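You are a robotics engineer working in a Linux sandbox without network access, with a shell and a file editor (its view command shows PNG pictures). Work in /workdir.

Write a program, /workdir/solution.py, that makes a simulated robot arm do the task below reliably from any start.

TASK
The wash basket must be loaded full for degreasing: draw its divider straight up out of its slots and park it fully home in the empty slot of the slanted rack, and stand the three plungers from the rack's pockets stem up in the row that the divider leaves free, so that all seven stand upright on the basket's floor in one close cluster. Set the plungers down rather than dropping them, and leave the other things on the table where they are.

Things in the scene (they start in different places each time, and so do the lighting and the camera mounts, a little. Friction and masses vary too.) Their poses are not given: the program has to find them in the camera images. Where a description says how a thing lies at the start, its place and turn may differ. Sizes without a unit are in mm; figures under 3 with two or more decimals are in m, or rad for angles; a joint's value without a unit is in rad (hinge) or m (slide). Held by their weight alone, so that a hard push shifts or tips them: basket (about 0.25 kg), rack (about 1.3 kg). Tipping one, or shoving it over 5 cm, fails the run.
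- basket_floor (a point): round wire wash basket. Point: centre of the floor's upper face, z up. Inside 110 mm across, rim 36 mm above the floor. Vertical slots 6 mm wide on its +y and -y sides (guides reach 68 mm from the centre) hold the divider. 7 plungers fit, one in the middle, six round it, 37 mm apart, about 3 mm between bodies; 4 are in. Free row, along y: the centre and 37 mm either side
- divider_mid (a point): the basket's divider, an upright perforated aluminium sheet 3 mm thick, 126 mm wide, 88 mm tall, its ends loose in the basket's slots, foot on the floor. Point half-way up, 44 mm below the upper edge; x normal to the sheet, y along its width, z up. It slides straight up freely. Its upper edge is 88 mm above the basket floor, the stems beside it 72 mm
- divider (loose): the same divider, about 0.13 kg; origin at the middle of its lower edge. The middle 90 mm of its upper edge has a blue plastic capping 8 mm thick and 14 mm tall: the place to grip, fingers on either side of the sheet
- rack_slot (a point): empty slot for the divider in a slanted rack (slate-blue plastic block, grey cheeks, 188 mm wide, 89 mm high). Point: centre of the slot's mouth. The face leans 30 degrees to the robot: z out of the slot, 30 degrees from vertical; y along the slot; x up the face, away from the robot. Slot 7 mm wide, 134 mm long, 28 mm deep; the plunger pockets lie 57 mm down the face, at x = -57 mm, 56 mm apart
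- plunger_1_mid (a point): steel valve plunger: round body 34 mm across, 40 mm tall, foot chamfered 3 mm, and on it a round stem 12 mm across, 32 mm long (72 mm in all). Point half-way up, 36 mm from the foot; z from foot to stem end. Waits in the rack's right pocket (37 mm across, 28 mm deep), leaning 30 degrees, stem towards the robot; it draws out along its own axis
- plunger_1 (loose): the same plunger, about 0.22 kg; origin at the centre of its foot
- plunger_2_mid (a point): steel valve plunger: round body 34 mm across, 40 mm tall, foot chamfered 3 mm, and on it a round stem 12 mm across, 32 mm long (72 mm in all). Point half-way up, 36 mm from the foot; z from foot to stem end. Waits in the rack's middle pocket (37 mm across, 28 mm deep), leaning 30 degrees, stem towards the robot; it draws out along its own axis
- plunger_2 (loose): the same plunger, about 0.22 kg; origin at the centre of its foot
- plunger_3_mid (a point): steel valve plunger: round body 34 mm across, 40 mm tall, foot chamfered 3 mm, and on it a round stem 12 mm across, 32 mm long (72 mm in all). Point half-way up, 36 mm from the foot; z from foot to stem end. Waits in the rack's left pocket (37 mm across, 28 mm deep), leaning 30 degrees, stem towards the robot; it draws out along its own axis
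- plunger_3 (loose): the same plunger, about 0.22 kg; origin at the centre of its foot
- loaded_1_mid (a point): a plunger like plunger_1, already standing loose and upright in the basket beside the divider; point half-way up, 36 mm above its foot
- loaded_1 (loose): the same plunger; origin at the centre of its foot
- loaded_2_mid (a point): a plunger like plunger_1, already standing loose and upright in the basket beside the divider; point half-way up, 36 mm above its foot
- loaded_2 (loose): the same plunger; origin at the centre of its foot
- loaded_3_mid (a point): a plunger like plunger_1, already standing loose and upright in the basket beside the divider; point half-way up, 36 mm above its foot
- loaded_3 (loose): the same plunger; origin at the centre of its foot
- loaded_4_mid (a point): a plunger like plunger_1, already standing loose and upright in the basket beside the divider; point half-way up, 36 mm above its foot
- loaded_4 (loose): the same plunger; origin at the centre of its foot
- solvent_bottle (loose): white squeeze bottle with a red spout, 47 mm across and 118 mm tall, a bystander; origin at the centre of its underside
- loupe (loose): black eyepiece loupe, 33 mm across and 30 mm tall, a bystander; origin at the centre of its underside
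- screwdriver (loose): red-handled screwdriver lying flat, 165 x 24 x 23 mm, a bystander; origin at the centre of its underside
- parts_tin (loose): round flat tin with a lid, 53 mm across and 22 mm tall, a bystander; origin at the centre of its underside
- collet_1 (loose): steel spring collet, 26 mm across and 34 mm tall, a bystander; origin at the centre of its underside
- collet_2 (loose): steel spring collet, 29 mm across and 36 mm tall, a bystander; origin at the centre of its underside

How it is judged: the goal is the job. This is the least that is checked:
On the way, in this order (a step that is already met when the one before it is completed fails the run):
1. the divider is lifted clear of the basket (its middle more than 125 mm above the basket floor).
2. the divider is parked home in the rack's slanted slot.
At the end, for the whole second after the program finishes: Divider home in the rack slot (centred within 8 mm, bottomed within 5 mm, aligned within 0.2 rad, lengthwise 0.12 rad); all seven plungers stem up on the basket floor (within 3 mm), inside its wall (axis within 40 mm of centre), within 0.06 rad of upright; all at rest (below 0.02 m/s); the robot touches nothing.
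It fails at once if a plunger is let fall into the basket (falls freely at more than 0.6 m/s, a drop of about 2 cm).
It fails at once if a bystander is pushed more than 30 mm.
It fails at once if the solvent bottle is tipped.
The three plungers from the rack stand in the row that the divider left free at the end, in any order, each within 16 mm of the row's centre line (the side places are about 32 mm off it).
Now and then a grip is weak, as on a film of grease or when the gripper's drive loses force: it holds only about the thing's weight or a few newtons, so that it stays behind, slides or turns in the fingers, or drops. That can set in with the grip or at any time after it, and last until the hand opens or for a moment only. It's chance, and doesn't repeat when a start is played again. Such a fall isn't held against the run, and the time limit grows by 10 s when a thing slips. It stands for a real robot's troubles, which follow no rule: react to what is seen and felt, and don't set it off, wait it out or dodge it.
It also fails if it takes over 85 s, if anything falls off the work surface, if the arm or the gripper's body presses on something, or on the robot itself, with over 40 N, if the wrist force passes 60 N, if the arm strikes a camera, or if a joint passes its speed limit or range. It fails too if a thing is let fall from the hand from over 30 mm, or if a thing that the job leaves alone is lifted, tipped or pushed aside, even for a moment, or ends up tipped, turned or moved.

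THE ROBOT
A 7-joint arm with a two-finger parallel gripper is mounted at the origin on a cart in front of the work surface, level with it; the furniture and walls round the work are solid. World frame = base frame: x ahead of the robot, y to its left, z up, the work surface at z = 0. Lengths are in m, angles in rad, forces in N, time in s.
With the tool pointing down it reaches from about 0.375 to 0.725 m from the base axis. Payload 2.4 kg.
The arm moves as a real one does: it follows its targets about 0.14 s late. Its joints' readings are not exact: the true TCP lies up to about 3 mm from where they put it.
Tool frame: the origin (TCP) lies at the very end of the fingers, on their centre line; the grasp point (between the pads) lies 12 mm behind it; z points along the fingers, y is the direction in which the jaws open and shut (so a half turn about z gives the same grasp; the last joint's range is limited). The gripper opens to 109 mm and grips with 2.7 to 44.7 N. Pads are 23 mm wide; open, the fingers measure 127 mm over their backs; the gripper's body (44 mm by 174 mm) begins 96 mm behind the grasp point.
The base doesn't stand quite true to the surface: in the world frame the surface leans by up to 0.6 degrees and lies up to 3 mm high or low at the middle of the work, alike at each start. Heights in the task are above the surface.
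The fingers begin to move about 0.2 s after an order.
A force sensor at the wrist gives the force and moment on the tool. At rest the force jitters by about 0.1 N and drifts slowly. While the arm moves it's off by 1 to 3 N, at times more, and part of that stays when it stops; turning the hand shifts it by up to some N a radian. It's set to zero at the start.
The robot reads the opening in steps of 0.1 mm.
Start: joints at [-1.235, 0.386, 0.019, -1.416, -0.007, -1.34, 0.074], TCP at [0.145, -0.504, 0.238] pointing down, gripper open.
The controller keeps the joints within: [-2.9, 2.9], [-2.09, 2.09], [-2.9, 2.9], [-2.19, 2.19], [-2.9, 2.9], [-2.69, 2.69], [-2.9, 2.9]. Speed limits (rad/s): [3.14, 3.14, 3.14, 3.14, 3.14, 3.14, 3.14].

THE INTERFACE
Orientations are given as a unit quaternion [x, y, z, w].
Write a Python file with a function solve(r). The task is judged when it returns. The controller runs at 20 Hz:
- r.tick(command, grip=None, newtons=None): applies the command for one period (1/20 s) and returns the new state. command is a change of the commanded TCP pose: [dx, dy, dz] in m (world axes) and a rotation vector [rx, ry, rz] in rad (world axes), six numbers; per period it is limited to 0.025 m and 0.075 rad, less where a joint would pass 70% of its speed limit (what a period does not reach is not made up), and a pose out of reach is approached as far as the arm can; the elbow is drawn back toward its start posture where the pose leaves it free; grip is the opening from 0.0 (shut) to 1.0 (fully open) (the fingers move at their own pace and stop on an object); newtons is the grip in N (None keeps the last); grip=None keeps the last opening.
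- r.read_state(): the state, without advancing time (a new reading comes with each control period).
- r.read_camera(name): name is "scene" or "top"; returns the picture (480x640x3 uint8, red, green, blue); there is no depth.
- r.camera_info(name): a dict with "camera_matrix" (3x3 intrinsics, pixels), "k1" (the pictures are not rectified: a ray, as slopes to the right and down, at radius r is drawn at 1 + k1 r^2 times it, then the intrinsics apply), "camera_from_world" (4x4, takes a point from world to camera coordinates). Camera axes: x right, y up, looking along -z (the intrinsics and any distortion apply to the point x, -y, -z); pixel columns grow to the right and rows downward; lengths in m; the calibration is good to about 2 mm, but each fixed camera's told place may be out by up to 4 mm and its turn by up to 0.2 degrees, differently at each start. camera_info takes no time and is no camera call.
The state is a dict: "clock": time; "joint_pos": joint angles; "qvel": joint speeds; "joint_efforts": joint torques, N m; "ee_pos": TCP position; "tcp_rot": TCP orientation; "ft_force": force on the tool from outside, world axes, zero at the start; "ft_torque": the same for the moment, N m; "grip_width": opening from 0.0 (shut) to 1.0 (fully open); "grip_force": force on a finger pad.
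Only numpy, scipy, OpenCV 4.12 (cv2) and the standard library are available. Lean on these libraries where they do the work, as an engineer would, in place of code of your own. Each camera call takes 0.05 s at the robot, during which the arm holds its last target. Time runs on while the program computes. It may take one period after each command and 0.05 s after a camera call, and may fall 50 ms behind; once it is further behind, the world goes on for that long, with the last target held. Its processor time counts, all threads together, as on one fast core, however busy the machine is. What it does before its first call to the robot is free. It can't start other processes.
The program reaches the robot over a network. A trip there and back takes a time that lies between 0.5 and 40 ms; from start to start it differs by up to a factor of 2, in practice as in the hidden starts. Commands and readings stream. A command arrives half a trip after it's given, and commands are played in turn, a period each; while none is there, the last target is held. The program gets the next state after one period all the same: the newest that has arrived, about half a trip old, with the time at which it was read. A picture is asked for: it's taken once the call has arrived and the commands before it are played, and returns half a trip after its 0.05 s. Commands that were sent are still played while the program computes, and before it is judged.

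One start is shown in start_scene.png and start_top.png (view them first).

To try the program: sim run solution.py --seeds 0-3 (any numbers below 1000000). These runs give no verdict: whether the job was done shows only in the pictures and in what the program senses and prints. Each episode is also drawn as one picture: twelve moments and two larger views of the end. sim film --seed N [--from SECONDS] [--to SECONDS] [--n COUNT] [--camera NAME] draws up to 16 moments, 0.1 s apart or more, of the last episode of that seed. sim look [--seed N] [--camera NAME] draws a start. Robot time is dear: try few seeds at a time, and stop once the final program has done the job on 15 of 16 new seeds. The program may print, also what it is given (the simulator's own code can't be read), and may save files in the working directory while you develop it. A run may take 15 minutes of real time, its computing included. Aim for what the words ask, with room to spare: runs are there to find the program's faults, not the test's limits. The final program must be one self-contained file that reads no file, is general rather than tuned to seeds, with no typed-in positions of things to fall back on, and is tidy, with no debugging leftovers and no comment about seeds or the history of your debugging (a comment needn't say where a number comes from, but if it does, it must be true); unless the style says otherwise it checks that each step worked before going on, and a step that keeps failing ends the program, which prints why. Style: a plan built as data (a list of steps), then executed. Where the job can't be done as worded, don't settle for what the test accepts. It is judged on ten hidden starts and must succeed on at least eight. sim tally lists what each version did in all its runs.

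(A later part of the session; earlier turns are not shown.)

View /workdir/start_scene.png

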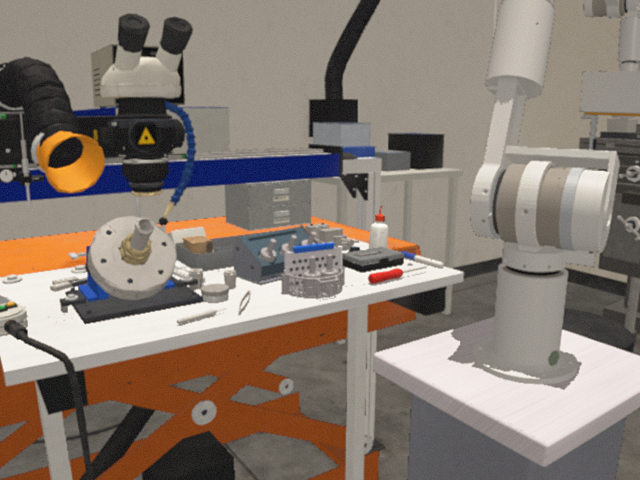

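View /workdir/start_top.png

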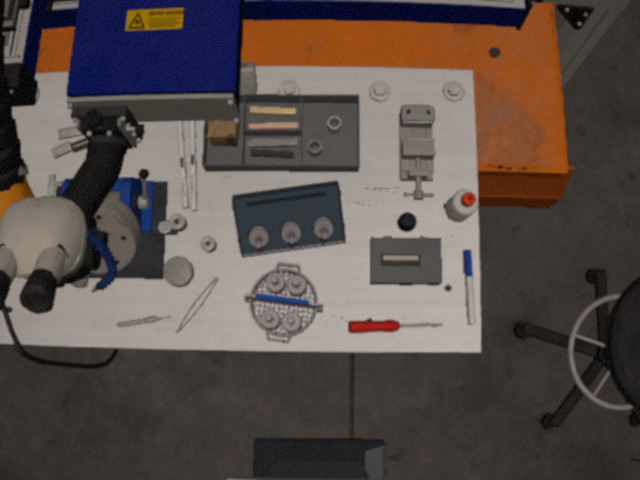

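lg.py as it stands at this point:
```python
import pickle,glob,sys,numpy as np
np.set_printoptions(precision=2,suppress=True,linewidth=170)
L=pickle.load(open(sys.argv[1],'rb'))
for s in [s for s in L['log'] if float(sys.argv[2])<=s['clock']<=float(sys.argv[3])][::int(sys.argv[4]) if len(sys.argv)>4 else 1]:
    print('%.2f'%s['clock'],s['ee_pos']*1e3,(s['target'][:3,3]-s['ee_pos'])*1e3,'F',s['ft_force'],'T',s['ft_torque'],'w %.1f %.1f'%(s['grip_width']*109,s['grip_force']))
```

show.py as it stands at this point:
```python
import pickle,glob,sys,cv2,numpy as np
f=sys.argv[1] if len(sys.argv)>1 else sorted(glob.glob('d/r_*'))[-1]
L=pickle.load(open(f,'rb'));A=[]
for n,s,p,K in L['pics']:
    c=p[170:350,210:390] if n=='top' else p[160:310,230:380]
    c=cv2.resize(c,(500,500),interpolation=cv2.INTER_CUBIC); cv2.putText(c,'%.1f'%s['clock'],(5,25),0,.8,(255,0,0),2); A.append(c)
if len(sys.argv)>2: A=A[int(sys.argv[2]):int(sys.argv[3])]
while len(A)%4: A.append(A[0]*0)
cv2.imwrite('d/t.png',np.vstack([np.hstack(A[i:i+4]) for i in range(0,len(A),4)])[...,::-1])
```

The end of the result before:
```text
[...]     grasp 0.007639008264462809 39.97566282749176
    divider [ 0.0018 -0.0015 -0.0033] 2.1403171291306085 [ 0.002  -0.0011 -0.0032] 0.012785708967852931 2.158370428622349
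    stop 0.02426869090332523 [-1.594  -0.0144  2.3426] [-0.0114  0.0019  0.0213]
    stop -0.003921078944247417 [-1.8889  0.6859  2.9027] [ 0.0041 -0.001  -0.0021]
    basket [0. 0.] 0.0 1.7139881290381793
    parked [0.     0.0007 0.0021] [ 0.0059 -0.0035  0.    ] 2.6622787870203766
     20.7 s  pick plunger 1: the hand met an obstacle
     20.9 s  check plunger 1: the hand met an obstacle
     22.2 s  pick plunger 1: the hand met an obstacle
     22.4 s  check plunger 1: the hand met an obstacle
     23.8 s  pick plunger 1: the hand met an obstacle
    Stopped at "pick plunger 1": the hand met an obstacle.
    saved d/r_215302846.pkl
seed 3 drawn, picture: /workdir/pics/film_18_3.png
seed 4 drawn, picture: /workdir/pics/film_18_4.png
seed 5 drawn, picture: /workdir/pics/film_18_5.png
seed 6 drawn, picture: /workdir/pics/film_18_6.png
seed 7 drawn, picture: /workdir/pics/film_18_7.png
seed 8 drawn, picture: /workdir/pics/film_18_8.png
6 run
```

```bash
cd /workdir; python3 lg.py d/r_215180008.pkl 18.3 20.3 1; echo;  python3 lg.py d/r_215180008.pkl 24 25.7 2; echo; python3 lg.py d/r_215302846.pkl 19.5 21 2; grep -A22 "seed 3:" o1.txt | grep pocket;  grep -A22 "seed 8:" o1.txt | grep pocket; python3 show.py d/r_215180008.pkl 6 10; cp d/t.png d/s.png;  python3 show.py d/r_215302846.pkl
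```

View /workdir/d/s.png

View /workdir/d/t.png

```text
18.30 [567.06 103.14  67.19] [ 0.81  0.08 -4.43] F [ 0.27  0.6  -0.06] T [-0.01  0.11 -0.  ] w 28.0 0.0
18.35 [567.4  103.17  65.29] [ 0.57  0.06 -3.09] F [ 0.1   0.27 -0.25] T [-0.02  0.11  0.  ] w 28.0 0.0
18.40 [567.65 103.2   63.93] [ 0.32  0.04 -1.73] F [-0.38 -0.26 -0.47] T [-0.02  0.13  0.01] w 28.0 0.0
18.45 [567.81 103.22  63.12] [ 0.15  0.01 -0.92] F [-0.11 -0.12 -0.48] T [-0.02  0.13 -0.  ] w 28.0 0.0
18.50 [567.95 103.25  62.71] [ 0.02 -0.01 -0.51] F [ 0.13 -0.34 -0.4 ] T [-0.02  0.12  0.01] w 28.0 0.0
18.55 [568.04 103.27  62.51] [-0.07 -0.03 -0.31] F [ 0.11 -0.26 -0.52] T [-0.03  0.12 -0.01] w 28.0 0.0
18.60 [568.06 103.28  62.3 ] [-0.09 -0.05 -0.1 ] F [-0.02 -0.19 -0.46] T [-0.02  0.12 -0.  ] w 28.0 0.0
18.65 [568.03 103.28  62.1 ] [-0.07 -0.05  0.1 ] F [-0.06 -0.16 -0.44] T [-0.02  0.13 -0.  ] w 28.0 0.0
18.70 [567.99 103.28  61.9 ] [-0.02 -0.05  0.3 ] F [-0.35  0.09 -0.64] T [-0.01  0.12 -0.01] w 28.0 0.0
18.75 [567.94 103.27  61.7 ] [ 0.03 -0.04  0.5 ] F [-0.26 -0.14 -0.58] T [-0.02  0.13 -0.01] w 28.0 0.0
18.80 [567.88 103.26  61.51] [ 0.09 -0.03  0.69] F [-0.2  -0.08 -0.44] T [-0.02  0.12  0.  ] w 28.0 0.0
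18.85 [567.83 103.24  61.32] [ 0.14 -0.01  0.88] F [-0.23 -0.17 -0.43] T [-0.02  0.13  0.  ] w 28.0 0.0
18.90 [567.77 103.23  61.14] [0.19 0.01 1.06] F [-0.03 -0.09 -0.32] T [-0.01  0.12  0.  ] w 28.0 0.0
18.95 [567.72 103.21  60.96] [0.25 0.02 1.24] F [-0.1  -0.   -0.33] T [-0.02  0.12  0.01] w 28.0 0.0
19.00 [567.67 103.19  60.79] [0.29 0.04 1.41] F [-0.14 -0.12 -0.39] T [-0.01  0.12 -0.  ] w 28.0 0.0
19.05 [567.63 103.19  60.73] [0.34 0.04 1.47] F [-0.24 -0.12 -0.51] T [-0.02  0.13 -0.  ] w 28.0 0.0
19.10 [567.69 103.2   60.9 ] [0.28 0.03 1.3 ] F [-0.21 -0.16 -0.49] T [-0.02  0.12 -0.01] w 28.0 0.0
19.15 [567.76 103.22  61.13] [0.21 0.01 1.07] F [-0.11 -0.09 -0.59] T [-0.02  0.11 -0.02] w 28.0 0.0
19.20 [567.83 103.24  61.36] [ 0.14 -0.01  0.84] F [-0.09 -0.29 -0.54] T [-0.02  0.12  0.  ] w 28.0 0.0
19.25 [567.89 103.26  61.57] [ 0.08 -0.03  0.63] F [-0.25 -0.34 -0.11] T [-0.01  0.13 -0.01] w 28.0 0.0
19.30 [567.94 103.27  61.74] [ 0.03 -0.04  0.46] F [-0.22 -0.18 -0.2 ] T [-0.02  0.13 -0.01] w 24.8 0.0
19.35 [567.97 103.29  61.87] [-0.   -0.05  0.33] F [-0.44 -0.33 -0.13] T [-0.02  0.11 -0.02] w 18.9 0.0
19.40 [567.97 103.17  61.98] [-0.    0.06  0.22] F [-0.24 -1.78 -0.19] T [-0.18  0.17 -0.05] w 12.1 0.2
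19.45 [568.   103.14  61.96] [-0.03  0.1   0.24] F [-0.16 -0.34 -0.93] T [-0.02  0.11  0.01] w 11.1 40.0
19.50 [568.   103.16  61.97] [-0.03  0.08  0.23] F [ 0.03 -0.53 -1.13] T [-0.04  0.09 -0.01] w 11.1 40.0
19.55 [568.   103.17  61.98] [-0.28  0.03  0.67] F [ 0.5  -0.36 -1.7 ] T [-0.05  0.06 -0.  ] w 11.1 40.0
19.60 [567.95 103.22  62.04] [-0.75 -0.08  1.49] F [ 0.84 -0.35 -2.64] T [-0.04 -0.01  0.  ] w 11.1 40.0
19.65 [567.78 103.3   62.41] [-1.34 -0.23  2.47] F [ 0.8  -0.15 -2.02] T [-0.03  0.03 -0.01] w 11.5 19.3
19.70 [567.32 103.25  63.26] [-1.91 -0.29  3.4 ] F [ 1.02  0.02 -1.91] T [-0.03  0.06 -0.  ] w 11.5 17.0
19.75 [566.62 103.16  64.5 ] [-2.48 -0.35  4.38] F [ 0.51 -0.37 -1.64] T [-0.03  0.06 -0.01] w 11.6 16.7
19.80 [565.69 103.05  66.16] [-3.09 -0.41  5.39] F [ 1.24 -0.71 -1.78] T [-0.02  0.08 -0.  ] w 11.6 16.7
19.85 [564.54 102.89  68.25] [-3.73 -0.44  6.42] F [ 1.01 -0.2  -2.29] T [0.02 0.07 0.01] w 11.5 16.7
19.90 [563.22 102.52  70.77] [-4.19 -0.28  7.02] F [ 0.43  0.6  -1.67] T [0.06 0.07 0.02] w 11.5 16.7
19.95 [561.73 102.04  73.61] [-4.5   0.    7.29] F [-0.75  0.03 -1.95] T [0.05 0.09 0.01] w 11.4 16.7
20.00 [560.14 101.76  76.62] [-4.7   0.09  7.4 ] F [ 0.11  0.61 -1.47] T [0.04 0.05 0.  ] w 11.2 16.7
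20.05 [558.49 101.58  79.7 ] [-4.58  0.1   6.99] F [-0.05  0.22 -1.78] T [-0.01  0.04  0.  ] w 11.0 16.7
20.10 [556.93 101.49  82.7 ] [-4.29  0.05  6.22] F [ 0.55 -0.73 -2.57] T [-0.03 -0.    0.  ] w 10.7 16.7
20.15 [555.87 101.49  85.61] [-4.26 -0.07  5.09] F [-0.5  -0.67  1.19] T [ 0.01 -0.12 -0.01] w 7.6 12.8
20.25 [552.73 101.26  89.94] [-1.89  0.07  3.5 ] F [-0.6  -0.6  -0.47] T [-0.01  0.15 -0.01] w 1.0 0.0
20.30 [551.81 100.93  91.48] [-1.01  0.27  4.72] F [-0.42  0.47 -0.95] T [-0.02  0.1   0.  ] w 0.4 0.0

24.04 [565.06 111.82 100.6 ] [-3.   -9.22 -4.63] F [0.53 0.34 0.03] T [-0.02  0.12  0.  ] w 28.0 0.0
24.14 [565.64 111.57  96.64] [-2.5  -8.85 -6.86] F [-0.51  0.19 -0.17] T [-0.    0.13  0.  ] w 28.0 0.0
24.24 [566.55 111.49  90.74] [-2.02 -8.61 -8.83] F [-0.07  0.44  0.06] T [-0.01  0.13  0.01] w 28.0 0.0
24.34 [567.89 111.18  83.56] [-1.98 -8.15 -9.53] F [-0.08 -0.15 -0.8 ] T [-0.07  0.09 -0.02] w 28.0 0.2
24.44 [568.95 110.87  75.75] [-1.96 -7.72 -7.92] F [-0.58 -0.99  0.4 ] T [-0.05  0.12  0.  ] w 28.0 0.1
24.54 [569.9  111.01  69.28] [-2.21 -7.78 -5.38] F [-0.36 -0.14  0.04] T [-0.07  0.12 -0.01] w 28.0 0.1
24.64 [570.67 111.17  64.99] [-2.69 -7.91 -2.78] F [-0.04 -0.8   0.14] T [-0.09  0.11 -0.01] w 28.0 0.2
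24.74 [571.12 111.12  62.87] [-3.15 -7.86 -0.66] F [-0.8  -0.67  1.65] T [-0.09  0.13 -0.01] w 28.0 1.1
24.84 [571.3  111.16  62.72] [-3.32 -7.9  -0.51] F [-1.82 -0.64  3.53] T [-0.19  0.27 -0.03] w 28.0 2.2
24.94 [571.34 111.16  62.64] [-3.36 -7.9  -0.44] F [-2.37 -0.71  4.62] T [-0.21  0.33 -0.05] w 28.0 2.7
25.04 [571.35 111.16  62.6 ] [-3.37 -7.9  -0.39] F [-2.53 -0.53  5.34] T [-0.21  0.34 -0.05] w 28.0 3.0
25.14 [571.85 107.3   62.75] [-3.87 -4.04 -0.55] F [-1.7  -2.4   2.69] T [-0.46  0.29 -0.09] w 18.9 2.8
25.24 [572.24 104.68  63.02] [-4.26 -1.42 -0.81] F [-1.54 -4.35  5.85] T [-1.06  0.16 -0.19] w 11.1 43.8
25.34 [572.24 104.63  63.01] [-4.52 -1.4  -0.35] F [-1.8  -4.06  6.01] T [-0.9   0.15 -0.16] w 11.1 43.9
25.44 [572.24 104.61  63.01] [-5.79 -1.52  1.87] F [-1.48 -3.75  5.66] T [-0.84  0.11 -0.15] w 11.1 43.9
25.54 [572.23 104.85  63.25] [-8.09 -2.02  5.64] F [ 2.66 -4.32 -2.1 ] T [-1.01 -0.38 -0.22] w 11.1 43.3
25.64 [571.82 105.26  63.97] [ 0.31 -0.44  2.08] F [ 2.49 -4.31 -2.26] T [-1.   -0.37 -0.23] w 11.1 43.3

19.50 [549.58  67.12 164.06] [ 6.04 20.04 -8.65] F [ 1.3   0.87 -0.61] T [ 0.02  0.05 -0.01] w 28.0 0.0
19.60 [557.32  89.67 157.1 ] [ 4.44 15.46 -9.66] F [-0.37  2.83 -0.17] T [ 0.04  0.07 -0.02] w 28.0 0.0
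19.70 [563.69 108.64 149.32] [  2.81  10.89 -10.67] F [0.27 2.71 1.43] T [ 0.03  0.07 -0.01] w 28.0 0.0
19.80 [568.97 124.15 140.94] [  0.86   6.22 -11.9 ] F [0.47 0.74 0.22] T [ 0.03  0.1  -0.01] w 28.0 0.0
19.90 [574.11 136.55 132.65] [ -2.38   1.09 -14.04] F [0.03 0.59 1.94] T [ 0.03  0.09 -0.01] w 28.0 0.0
20.00 [576.3  144.85 122.73] [ -4.06  -4.   -12.9 ] F [ 0.95  0.89 -0.05] T [ 0.04  0.09 -0.01] w 28.0 0.0
20.10 [577.1  149.31 113.85] [-4.99 -7.57 -9.87] F [1.   0.63 0.76] T [ 0.04  0.12 -0.01] w 28.0 0.0
20.20 [576.97 150.65 107.13] [-5.03 -8.79 -5.71] F [ 0.41 -0.12 -0.35] T [ 0.02  0.11 -0.01] w 28.0 0.0
20.30 [576.71 150.88 103.3 ] [-4.47 -9.07 -3.57] F [ 0.57 -0.45  0.6 ] T [ 0.    0.12 -0.01] w 28.0 0.0
20.40 [576.78 151.68 100.58] [-3.86 -9.97 -4.79] F [ 0.42 -0.59  0.44] T [0.03 0.11 0.  ] w 28.0 0.0
20.50 [577.38 151.37  96.66] [-3.37 -9.81 -7.07] F [-0.54  0.58  0.54] T [ 0.03  0.12 -0.01] w 28.0 0.0
20.60 [578.36 150.86  90.77] [-2.97 -9.5  -9.05] F [1.28 0.04 0.23] T [ 0.02  0.11 -0.02] w 28.0 0.0
20.70 [579.34 150.5   87.97] [-1.04 -0.14  0.49] F [-9.22  1.45 28.16] T [-0.25  1.31 -0.17] w 28.0 13.4
20.80 [581.85 152.27  89.02] [-3.59 -2.03  3.23] F [-3.44 -1.3   9.27] T [-0.46  0.59 -0.12] w 28.0 4.7
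20.90 [582.66 153.68  89.7 ] [-0.88 -1.68  1.75] F [-3.18 -1.56  7.27] T [-0.59  0.73 -0.15] w 28.0 4.0
21.00 [583.73 154.26  90.87] [-2.34 -3.56 11.88] F [-1.57 -1.73  2.13] T [-0.27  0.42 -0.09] w 28.0 1.3
    pocket [-0.0001  0.0002] 2.146537907706222
    pocket [-0.0007  0.0005] 2.4001846811670724
```

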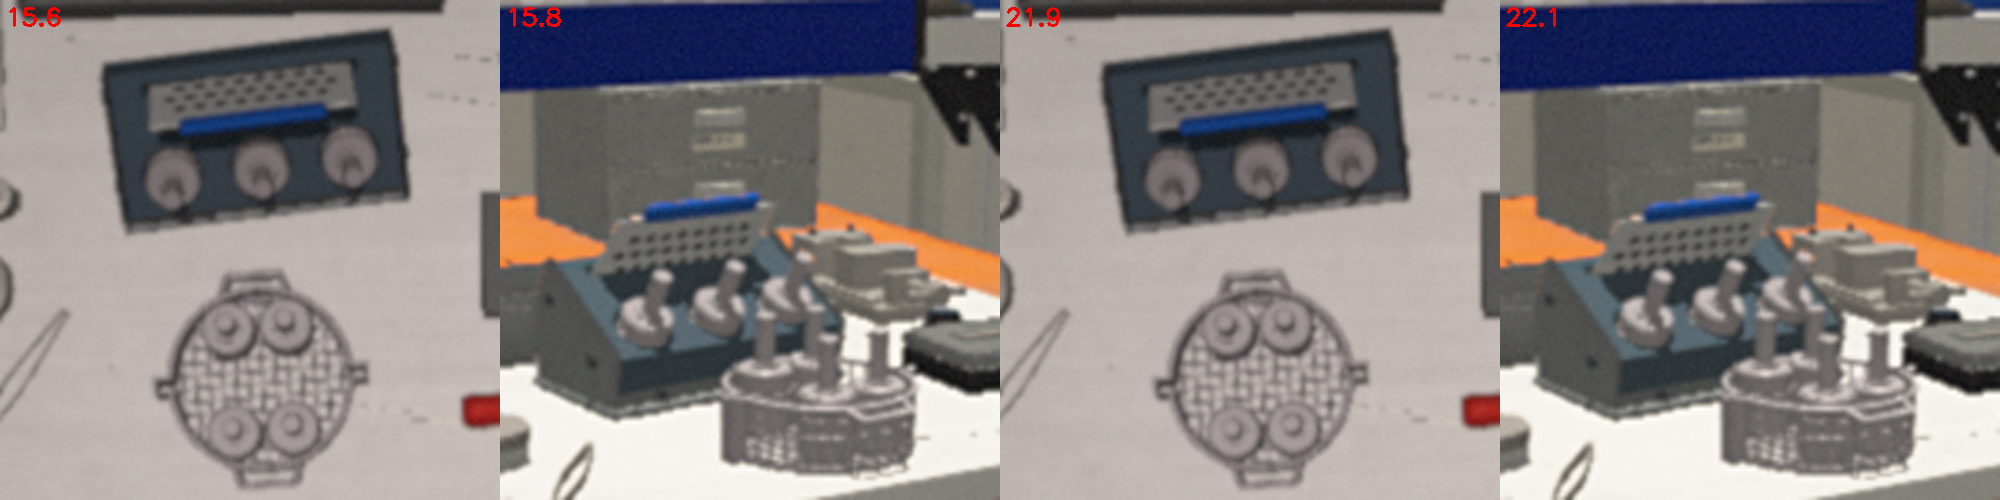

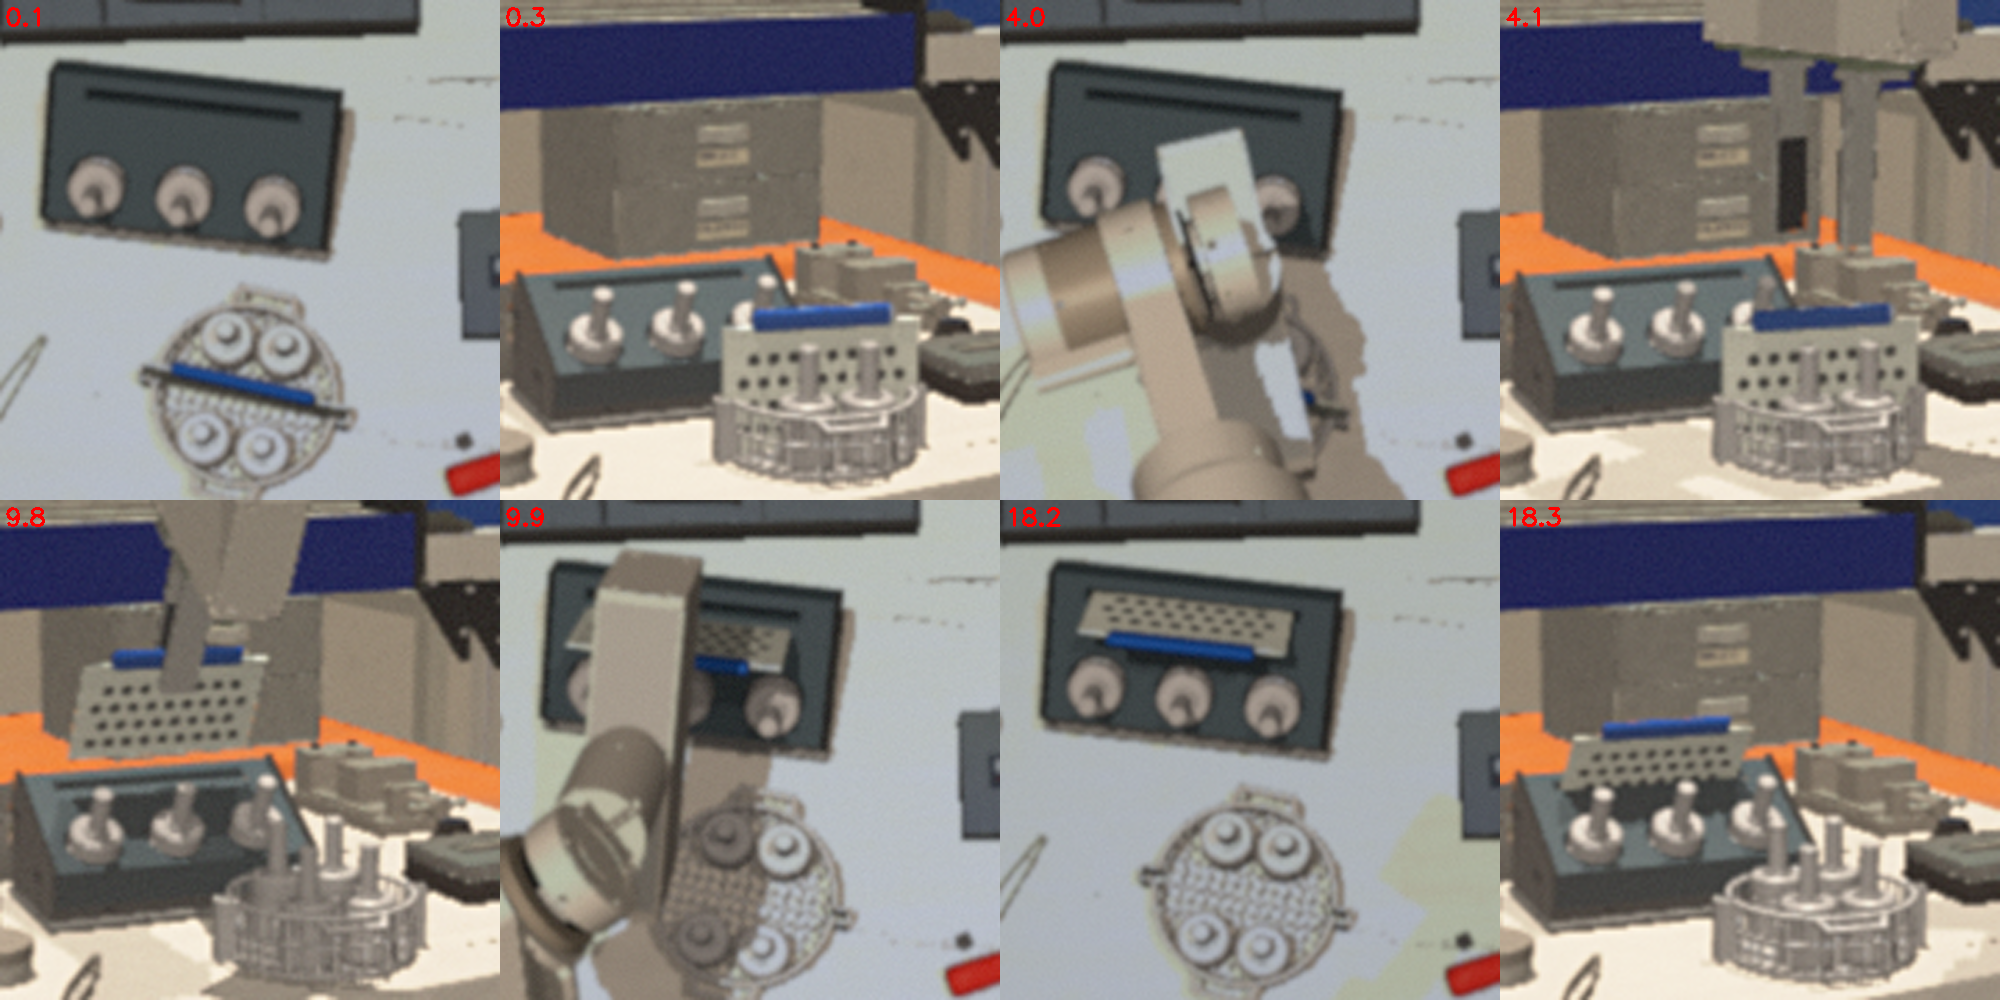

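```bash
cd /workdir; python3 lg.py d/r_215180008.pkl 15.3 18.4 3; echo; python3 lg.py d/r_215180008.pkl 21.5 24.4 2; cat > ev.py <<'E'
import pickle,glob,sys,numpy as np
for f in sys.argv[1:] or sorted(glob.glob('d/r_*')):
    L=pickle.load(open(f,'rb'))['log']; out=[]; firm=False
    for s in L:
        if s['opening']>0: firm=False
        elif s['grip_force']>35: firm=True
        if s['opening']==0 and s['grip_width']*109<12.5 and s['grip_force']<35 and (firm or s['grip_force']>3): out.append((round(s['clock'],2),round(float(s['grip_force']),1)))
    q=np.array([s['joint_pos'] for s in L]); print(f,len(out),out[:6],out[-1:],q.min(0).round(2),q.max(0).round(2))
E
python3 ev.py; python3 - <<'E'
import pickle,numpy as np
np.set_printoptions(precision=3,suppress=True,linewidth=170)
for s in [s for s in pickle.load(open('/workdir/d/r_215180008.pkl','rb'))['log'] if 22<s['clock']<25.4][::2]: print(round(s['clock'],2),s['joint_pos'],s['qvel'],s['joint_efforts'][:3])
E
```

```text
15.34 [ 427.22 -250.1   191.5 ] [-4.46 -8.47 -1.5 ] F [-1.09 -0.75 -1.02] T [-0.09  0.08 -0.02] w 30.0 0.0
15.90 [ 423.67 -256.01  190.15] [ 0.56  1.12 -0.13] F [-0.56 -0.19 -0.32] T [-0.01  0.01  0.  ] w 30.0 0.0
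16.05 [ 426.68 -252.58  190.06] [10.49 29.99 -0.08] F [-2.87 -2.66 -1.16] T [-0.18  0.13 -0.01] w 30.0 0.0
16.20 [ 443.41 -214.23  189.56] [17.73 51.63 -0.83] F [-0.57 -0.92 -0.27] T [-0.07  0.05 -0.01] w 28.1 0.0
16.35 [ 467.49 -154.53  187.88] [18.37 54.2  -2.59] F [-0.45 -1.19 -1.02] T [-0.02  0.02 -0.01] w 28.0 0.0
16.50 [491.7  -91.82 184.31] [15.38 45.43 -4.57] F [-1.05 -0.32 -0.66] T [0.02 0.03 0.01] w 28.0 0.0
16.65 [510.36 -39.47 179.07] [14.45 38.71 -7.03] F [-1.29 -0.42  0.51] T [0.03 0.06 0.01] w 28.0 0.0
16.80 [526.77   4.89 170.9 ] [12.27 31.64 -8.69] F [ 0.63  0.86 -1.45] T [ 0.01  0.06 -0.  ] w 28.0 0.0
16.95 [540.14  40.97 160.73] [  9.64  24.53 -10.48] F [-0.65  1.22  0.52] T [0.01 0.07 0.01] w 28.0 0.0
17.10 [551.87  69.09 149.64] [  5.17  17.06 -13.48] F [0.34 1.31 0.62] T [0.02 0.06 0.02] w 28.0 0.0
17.25 [558.68  88.66 135.37] [  2.12   9.81 -15.43] F [ 0.17 -1.05 -1.71] T [ 0.01  0.1  -0.  ] w 28.0 0.0
17.40 [561.64  99.58 119.87] [ -0.29   2.6  -12.82] F [-0.1  -0.18 -1.3 ] T [0.01 0.12 0.01] w 28.0 0.0
17.55 [562.02 103.01 108.5 ] [-0.95 -0.54 -6.91] F [-0.7  -0.35 -0.6 ] T [-0.03  0.12 -0.  ] w 28.0 0.0
17.70 [561.63 104.01 102.72] [ 0.03 -1.47 -4.5 ] F [0.44 0.24 0.14] T [-0.02  0.13  0.  ] w 28.0 0.0
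17.85 [562.37 103.5   97.1 ] [ 0.77 -0.8  -7.32] F [-1.02  0.96  0.04] T [-0.01  0.13  0.  ] w 28.0 0.0
18.00 [563.84 103.17  87.49] [ 1.37 -0.24 -9.53] F [ 0.23 -0.22  0.04] T [-0.01  0.12  0.  ] w 28.0 0.0
18.15 [565.62 103.09  76.04] [ 1.36  0.03 -8.21] F [ 0.35 -1.32 -0.23] T [-0.02  0.12 -0.01] w 28.0 0.0
18.30 [567.06 103.14  67.19] [ 0.81  0.08 -4.43] F [ 0.27  0.6  -0.06] T [-0.01  0.11 -0.  ] w 28.0 0.0

21.50 [ 447.83 -191.61  191.59] [-20.13 -53.07  -1.25] F [0.57 1.61 1.39] T [-0.02  0.   -0.  ] w 24.0 0.0
21.60 [ 433.98 -228.83  191.99] [-11.23 -29.74  -1.99] F [-2.08 -1.65  1.4 ] T [-0.13  0.08 -0.  ] w 24.0 0.0
21.70 [ 426.87 -245.92  191.68] [ -4.12 -12.65  -1.68] F [-0.42 -0.98  0.88] T [-0.08  0.06 -0.  ] w 24.0 0.0
22.19 [ 426.57 -248.11  189.82] [-2.33 -6.77  0.2 ] F [-0.31 -0.2  -0.35] T [-0.02  0.02  0.  ] w 24.0 0.0
22.29 [ 427.63 -248.29  189.53] [ 3.87 11.53  0.51] F [-1.06 -1.28  0.01] T [-0.1   0.06  0.01] w 24.0 0.0
22.39 [ 432.31 -235.7   189.38] [11.79 30.39  0.42] F [-1.99 -0.68 -0.79] T [-0.13  0.08 -0.  ] w 26.3 0.0
22.49 [ 445.64 -204.92  188.64] [15.5  42.33  0.09] F [-1.45  0.36  1.78] T [-0.04  0.02 -0.  ] w 27.8 0.0
22.59 [ 462.09 -166.55  187.77] [15.92 46.4  -1.08] F [ 0.47 -1.35  1.39] T [-0.03  0.03 -0.01] w 28.0 0.0
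22.69 [ 478.89 -124.66  185.98] [14.44 43.25 -2.3 ] F [-0.2  -1.01  2.16] T [-0.    0.02  0.01] w 28.0 0.0
22.79 [494.81 -83.07 184.52] [12.27 36.7  -4.79] F [0.94 1.32 0.25] T [ 0.01  0.01 -0.  ] w 28.0 0.0
22.89 [507.02 -47.4  180.4 ] [12.27 32.38 -5.55] F [-1.84  0.73 -0.4 ] T [ 0.02  0.06 -0.  ] w 28.0 0.0
22.99 [519.09 -15.08 175.65] [10.86 27.69 -6.64] F [ 0.91 -0.56 -0.75] T [0.02 0.05 0.  ] w 28.0 0.0
23.09 [529.88  13.59 170.05] [ 9.17 22.96 -7.84] F [-0.73  1.16 -1.26] T [0.01 0.06 0.01] w 28.0 0.0
23.19 [539.17  38.58 163.49] [ 7.43 18.21 -9.01] F [0.46 0.35 0.29] T [0.02 0.07 0.  ] w 28.0 0.0
23.29 [546.95  59.86 155.98] [  5.65  13.47 -10.18] F [ 0.53 -0.03 -0.2 ] T [0.01 0.07 0.  ] w 28.0 0.0
23.39 [554.3   77.65 148.27] [  2.75   8.52 -12.1 ] F [0.73 0.18 0.44] T [0.01 0.1  0.  ] w 28.0 0.0
23.49 [559.95  91.76 139.52] [ -0.01   3.55 -13.92] F [ 0.19  0.09 -0.55] T [0.02 0.09 0.  ] w 28.0 0.0
23.59 [563.2  101.98 129.19] [ -1.96  -1.49 -14.27] F [-0.07  0.13 -0.98] T [0.01 0.09 0.  ] w 28.0 0.0
23.69 [564.69 108.75 118.91] [ -3.34  -6.55 -11.85] F [-0.65 -0.24 -0.23] T [0.01 0.1  0.01] w 28.0 0.0
23.79 [565.04 112.32 110.61] [-3.9  -9.82 -8.09] F [ 0.07  0.76 -0.91] T [0.02 0.12 0.  ] w 28.0 0.0
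23.89 [564.82 112.54 105.09] [ -3.65 -10.04  -4.05] F [0.27 0.84 0.03] T [-0.01  0.13  0.  ] w 28.0 0.0
23.99 [564.88 112.02 102.04] [-3.21 -9.46 -3.82] F [-0.42 -0.25 -0.28] T [-0.01  0.12 -0.01] w 28.0 0.0
24.09 [565.31 111.67  98.84] [-2.76 -9.02 -5.69] F [ 0.05  0.25 -0.42] T [-0.01  0.12  0.01] w 28.0 0.0
24.19 [566.05 111.51  93.95] [-2.22 -8.71 -8.1 ] F [-0.23 -0.07 -0.05] T [-0.01  0.12 -0.  ] w 28.0 0.0
24.29 [567.08 111.36  87.32] [-1.86 -8.41 -9.36] F [-1.13 -0.81  1.53] T [-0.14  0.14 -0.02] w 28.0 0.2
24.39 [568.4  110.97  79.58] [-1.9  -7.88 -8.93] F [-0.26 -0.42  0.01] T [-0.08  0.13  0.  ] w 28.0 0.1
d/r_215180008.pkl 13 [(19.65, 19.3), (19.7, 17.0), (19.75, 16.7), (19.8, 16.7), (19.85, 16.7), (19.9, 16.7)] [(27.89, 5.6)] [-1.23  0.12 -0.48 -1.97 -0.18 -1.34 -1.58] [ 0.41  0.58  0.52 -1.42  0.22 -0.27  0.18]
d/r_215233569.pkl 0 [] [] [-1.23  0.13 -0.46 -1.97 -0.24 -1.34 -1.61] [ 0.49  0.61  0.51 -1.42  0.54 -0.28  1.52]
d/r_215233892.pkl 9 [(7.07, 30.0), (7.12, 13.8), (7.17, 12.5), (7.22, 12.4), (7.27, 12.4), (7.32, 12.4)] [(7.47, 12.4)] [-1.23  0.12 -0.47 -1.97 -0.17 -1.34 -1.55] [ 0.43  0.59  0.51 -1.42  0.54 -0.28  1.51]
d/r_215240239.pkl 1 [(19.58, 3.5)] [(19.58, 3.5)] [-1.23  0.1  -0.45 -1.99 -0.18 -1.34 -1.61] [ 0.43  0.58  0.52 -1.42  0.51 -0.28  1.46]
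d/r_215302846.pkl 0 [] [] [-1.23  0.1  -0.45 -1.99 -0.38 -1.34 -1.48] [ 0.58  0.61  0.52 -1.42  0.2  -0.3   0.52]
d/r_215311246.pkl 116 [(7.51, 34.9), (7.56, 34.8), (7.61, 34.8), (7.66, 34.8), (7.71, 34.8), (7.76, 34.8)] [(13.57, 34.8)] [-1.23  0.12 -0.5  -1.98 -0.17 -1.34 -1.77] [ 0.39  0.55  0.51 -1.42  0.53 -0.27  1.6 ]
22.19 [-0.333  0.388 -0.172 -1.576  0.07  -1.184 -0.523] [-0.012 -0.001  0.008  0.    -0.008 -0.001  0.005] [ -0.724 -15.345  -0.579]
22.29 [-0.333  0.388 -0.17  -1.577  0.068 -1.18  -0.51 ] [ 0.149 -0.015 -0.065 -0.068 -0.097  0.17   0.259] [  4.809 -25.471   0.744]
22.39 [-0.307  0.381 -0.165 -1.587  0.062 -1.174 -0.473] [ 0.385 -0.094  0.128 -0.131  0.027  0.05   0.413] [  3.774 -23.495   0.676]
22.49 [-0.257  0.371 -0.145 -1.601  0.061 -1.164 -0.413] [ 0.637 -0.103  0.198 -0.147  0.031  0.17   0.632] [  2.105 -23.199  -0.207]
22.59 [-0.187  0.362 -0.125 -1.614  0.056 -1.148 -0.333] [ 0.734 -0.062  0.213 -0.106 -0.052  0.139  0.906] [  1.624 -21.892  -0.218]
22.69 [-0.113  0.359 -0.104 -1.622  0.049 -1.131 -0.245] [ 0.756  0.005  0.21  -0.041 -0.074  0.183  0.841] [  1.27  -21.117  -0.36 ]
22.79 [-0.041  0.36  -0.083 -1.623  0.042 -1.112 -0.165] [ 0.641  0.047  0.185  0.001 -0.107  0.182  0.717] [  0.075 -12.836  -0.988]
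22.89 [ 0.02   0.368 -0.065 -1.622  0.034 -1.094 -0.093] [ 0.569  0.114  0.169  0.034 -0.083  0.196  0.712] [  0.662 -13.974  -0.67 ]
22.99 [ 0.073  0.381 -0.05  -1.617  0.025 -1.073 -0.027] [ 0.497  0.148  0.14   0.068 -0.089  0.209  0.608] [  0.694 -14.376  -0.661]
23.09 [ 0.12   0.397 -0.037 -1.61   0.016 -1.051  0.027] [ 0.43   0.166  0.111  0.062 -0.088  0.227  0.497] [  0.706 -14.921  -0.674]
23.19 [ 0.16   0.414 -0.027 -1.605  0.008 -1.027  0.073] [ 0.368  0.17   0.085  0.039 -0.084  0.253  0.41 ] [  0.727 -15.432  -0.675]
23.29 [ 0.194  0.431 -0.02  -1.603 -0.001 -1.     0.109] [ 0.31   0.165  0.059  0.001 -0.078  0.286  0.326] [  0.729 -15.89   -0.699]
23.39 [ 0.222  0.447 -0.016 -1.603 -0.008 -0.97   0.138] [ 0.256  0.154  0.035 -0.009 -0.073  0.334  0.255] [  0.76  -16.429  -0.71 ]
23.49 [ 0.245  0.462 -0.013 -1.609 -0.014 -0.936  0.159] [ 0.205  0.139  0.014 -0.106 -0.058  0.364  0.174] [  0.721 -16.588  -0.74 ]
23.59 [ 0.263  0.475 -0.013 -1.623 -0.02  -0.897  0.173] [ 0.15   0.119  0.001 -0.168 -0.045  0.4    0.103] [  0.733 -16.988  -0.929]
23.69 [ 0.275  0.485 -0.013 -1.641 -0.023 -0.858  0.18 ] [ 0.092  0.087  0.001 -0.183 -0.028  0.363  0.041] [  0.759 -17.413  -2.027]
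23.79 [ 0.282  0.492 -0.013 -1.658 -0.025 -0.826  0.182] [ 0.048  0.055 -0.016 -0.154 -0.015  0.275  0.001] [  0.736 -17.489  -2.55 ]
23.89 [ 0.285  0.496 -0.016 -1.671 -0.026 -0.804  0.181] [ 0.018  0.031 -0.025 -0.092 -0.007  0.15  -0.018] [  1.092 -17.409  -2.245]
23.99 [ 0.286  0.499 -0.018 -1.677 -0.026 -0.793  0.179] [ 0.005  0.032 -0.016 -0.041 -0.001  0.087 -0.013] [  1.181 -16.772  -2.143]
24.09 [ 0.286  0.504 -0.019 -1.68  -0.026 -0.785  0.178] [ 0.002  0.059 -0.011 -0.034 -0.     0.094 -0.009] [  1.182 -16.542  -2.142]
24.19 [ 0.287  0.511 -0.02  -1.684 -0.026 -0.773  0.178] [ 0.     0.093 -0.007 -0.041  0.001  0.131 -0.006] [  1.177 -16.596  -2.168]
24.29 [ 0.287  0.521 -0.02  -1.689 -0.027 -0.759  0.176] [-0.003  0.104 -0.018 -0.055  0.035  0.231 -0.144] [  1.102 -15.576  -1.765]
24.39 [ 0.286  0.534 -0.021 -1.693 -0.026 -0.742  0.172] [-0.012  0.124 -0.004 -0.046  0.003  0.163  0.015] [  1.107 -17.497  -2.065]
24.49 [ 0.285  0.546 -0.021 -1.697 -0.025 -0.727  0.174] [-0.002  0.106 -0.004 -0.035  0.006  0.136  0.006] [  1.567 -18.19   -2.237]
24.59 [ 0.285  0.555 -0.022 -1.7   -0.025 -0.715  0.174] [ 0.003  0.072 -0.007 -0.02   0.004  0.094  0.002] [  1.389 -18.234  -2.134]
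24.69 [ 0.285  0.56  -0.022 -1.702 -0.024 -0.708  0.174] [-0.001  0.037 -0.005 -0.011  0.008  0.046  0.   ] [  1.387 -18.38   -2.201]
24.79 [ 0.286  0.562 -0.023 -1.702 -0.024 -0.706  0.177] [ 0.011  0.003 -0.01   0.    -0.001  0.009  0.119] [  1.279 -16.345  -1.928]
24.89 [ 0.286  0.562 -0.024 -1.702 -0.024 -0.705  0.178] [ 0.005  0.002 -0.007 -0.     0.006  0.002 -0.015] [  1.392 -15.802  -1.657]
24.99 [ 0.287  0.562 -0.025 -1.702 -0.023 -0.705  0.176] [ 0.003  0.001 -0.005 -0.     0.005  0.003 -0.004] [  1.389 -15.415  -1.626]
25.09 [ 0.287  0.562 -0.025 -1.702 -0.027 -0.706  0.176] [-0.024  0.004 -0.013 -0.006 -0.112 -0.009 -0.009] [  1.389 -15.814  -1.241]
25.19 [ 0.286  0.563 -0.032 -1.702 -0.028 -0.705  0.171] [ 0.003 -0.009 -0.036 -0.001 -0.076  0.004 -0.191] [  2.519 -15.423   1.311]
25.29 [ 0.286  0.563 -0.033 -1.702 -0.028 -0.705  0.172] [ 0.002  0.    -0.001 -0.    -0.001  0.001 -0.004] [  2.82  -15.245   0.48 ]
25.39 [ 0.286  0.563 -0.033 -1.702 -0.028 -0.705  0.171] [ 0.001 -0.    -0.004  0.001  0.008  0.001 -0.006] [  3.385 -17.874   0.338]
```

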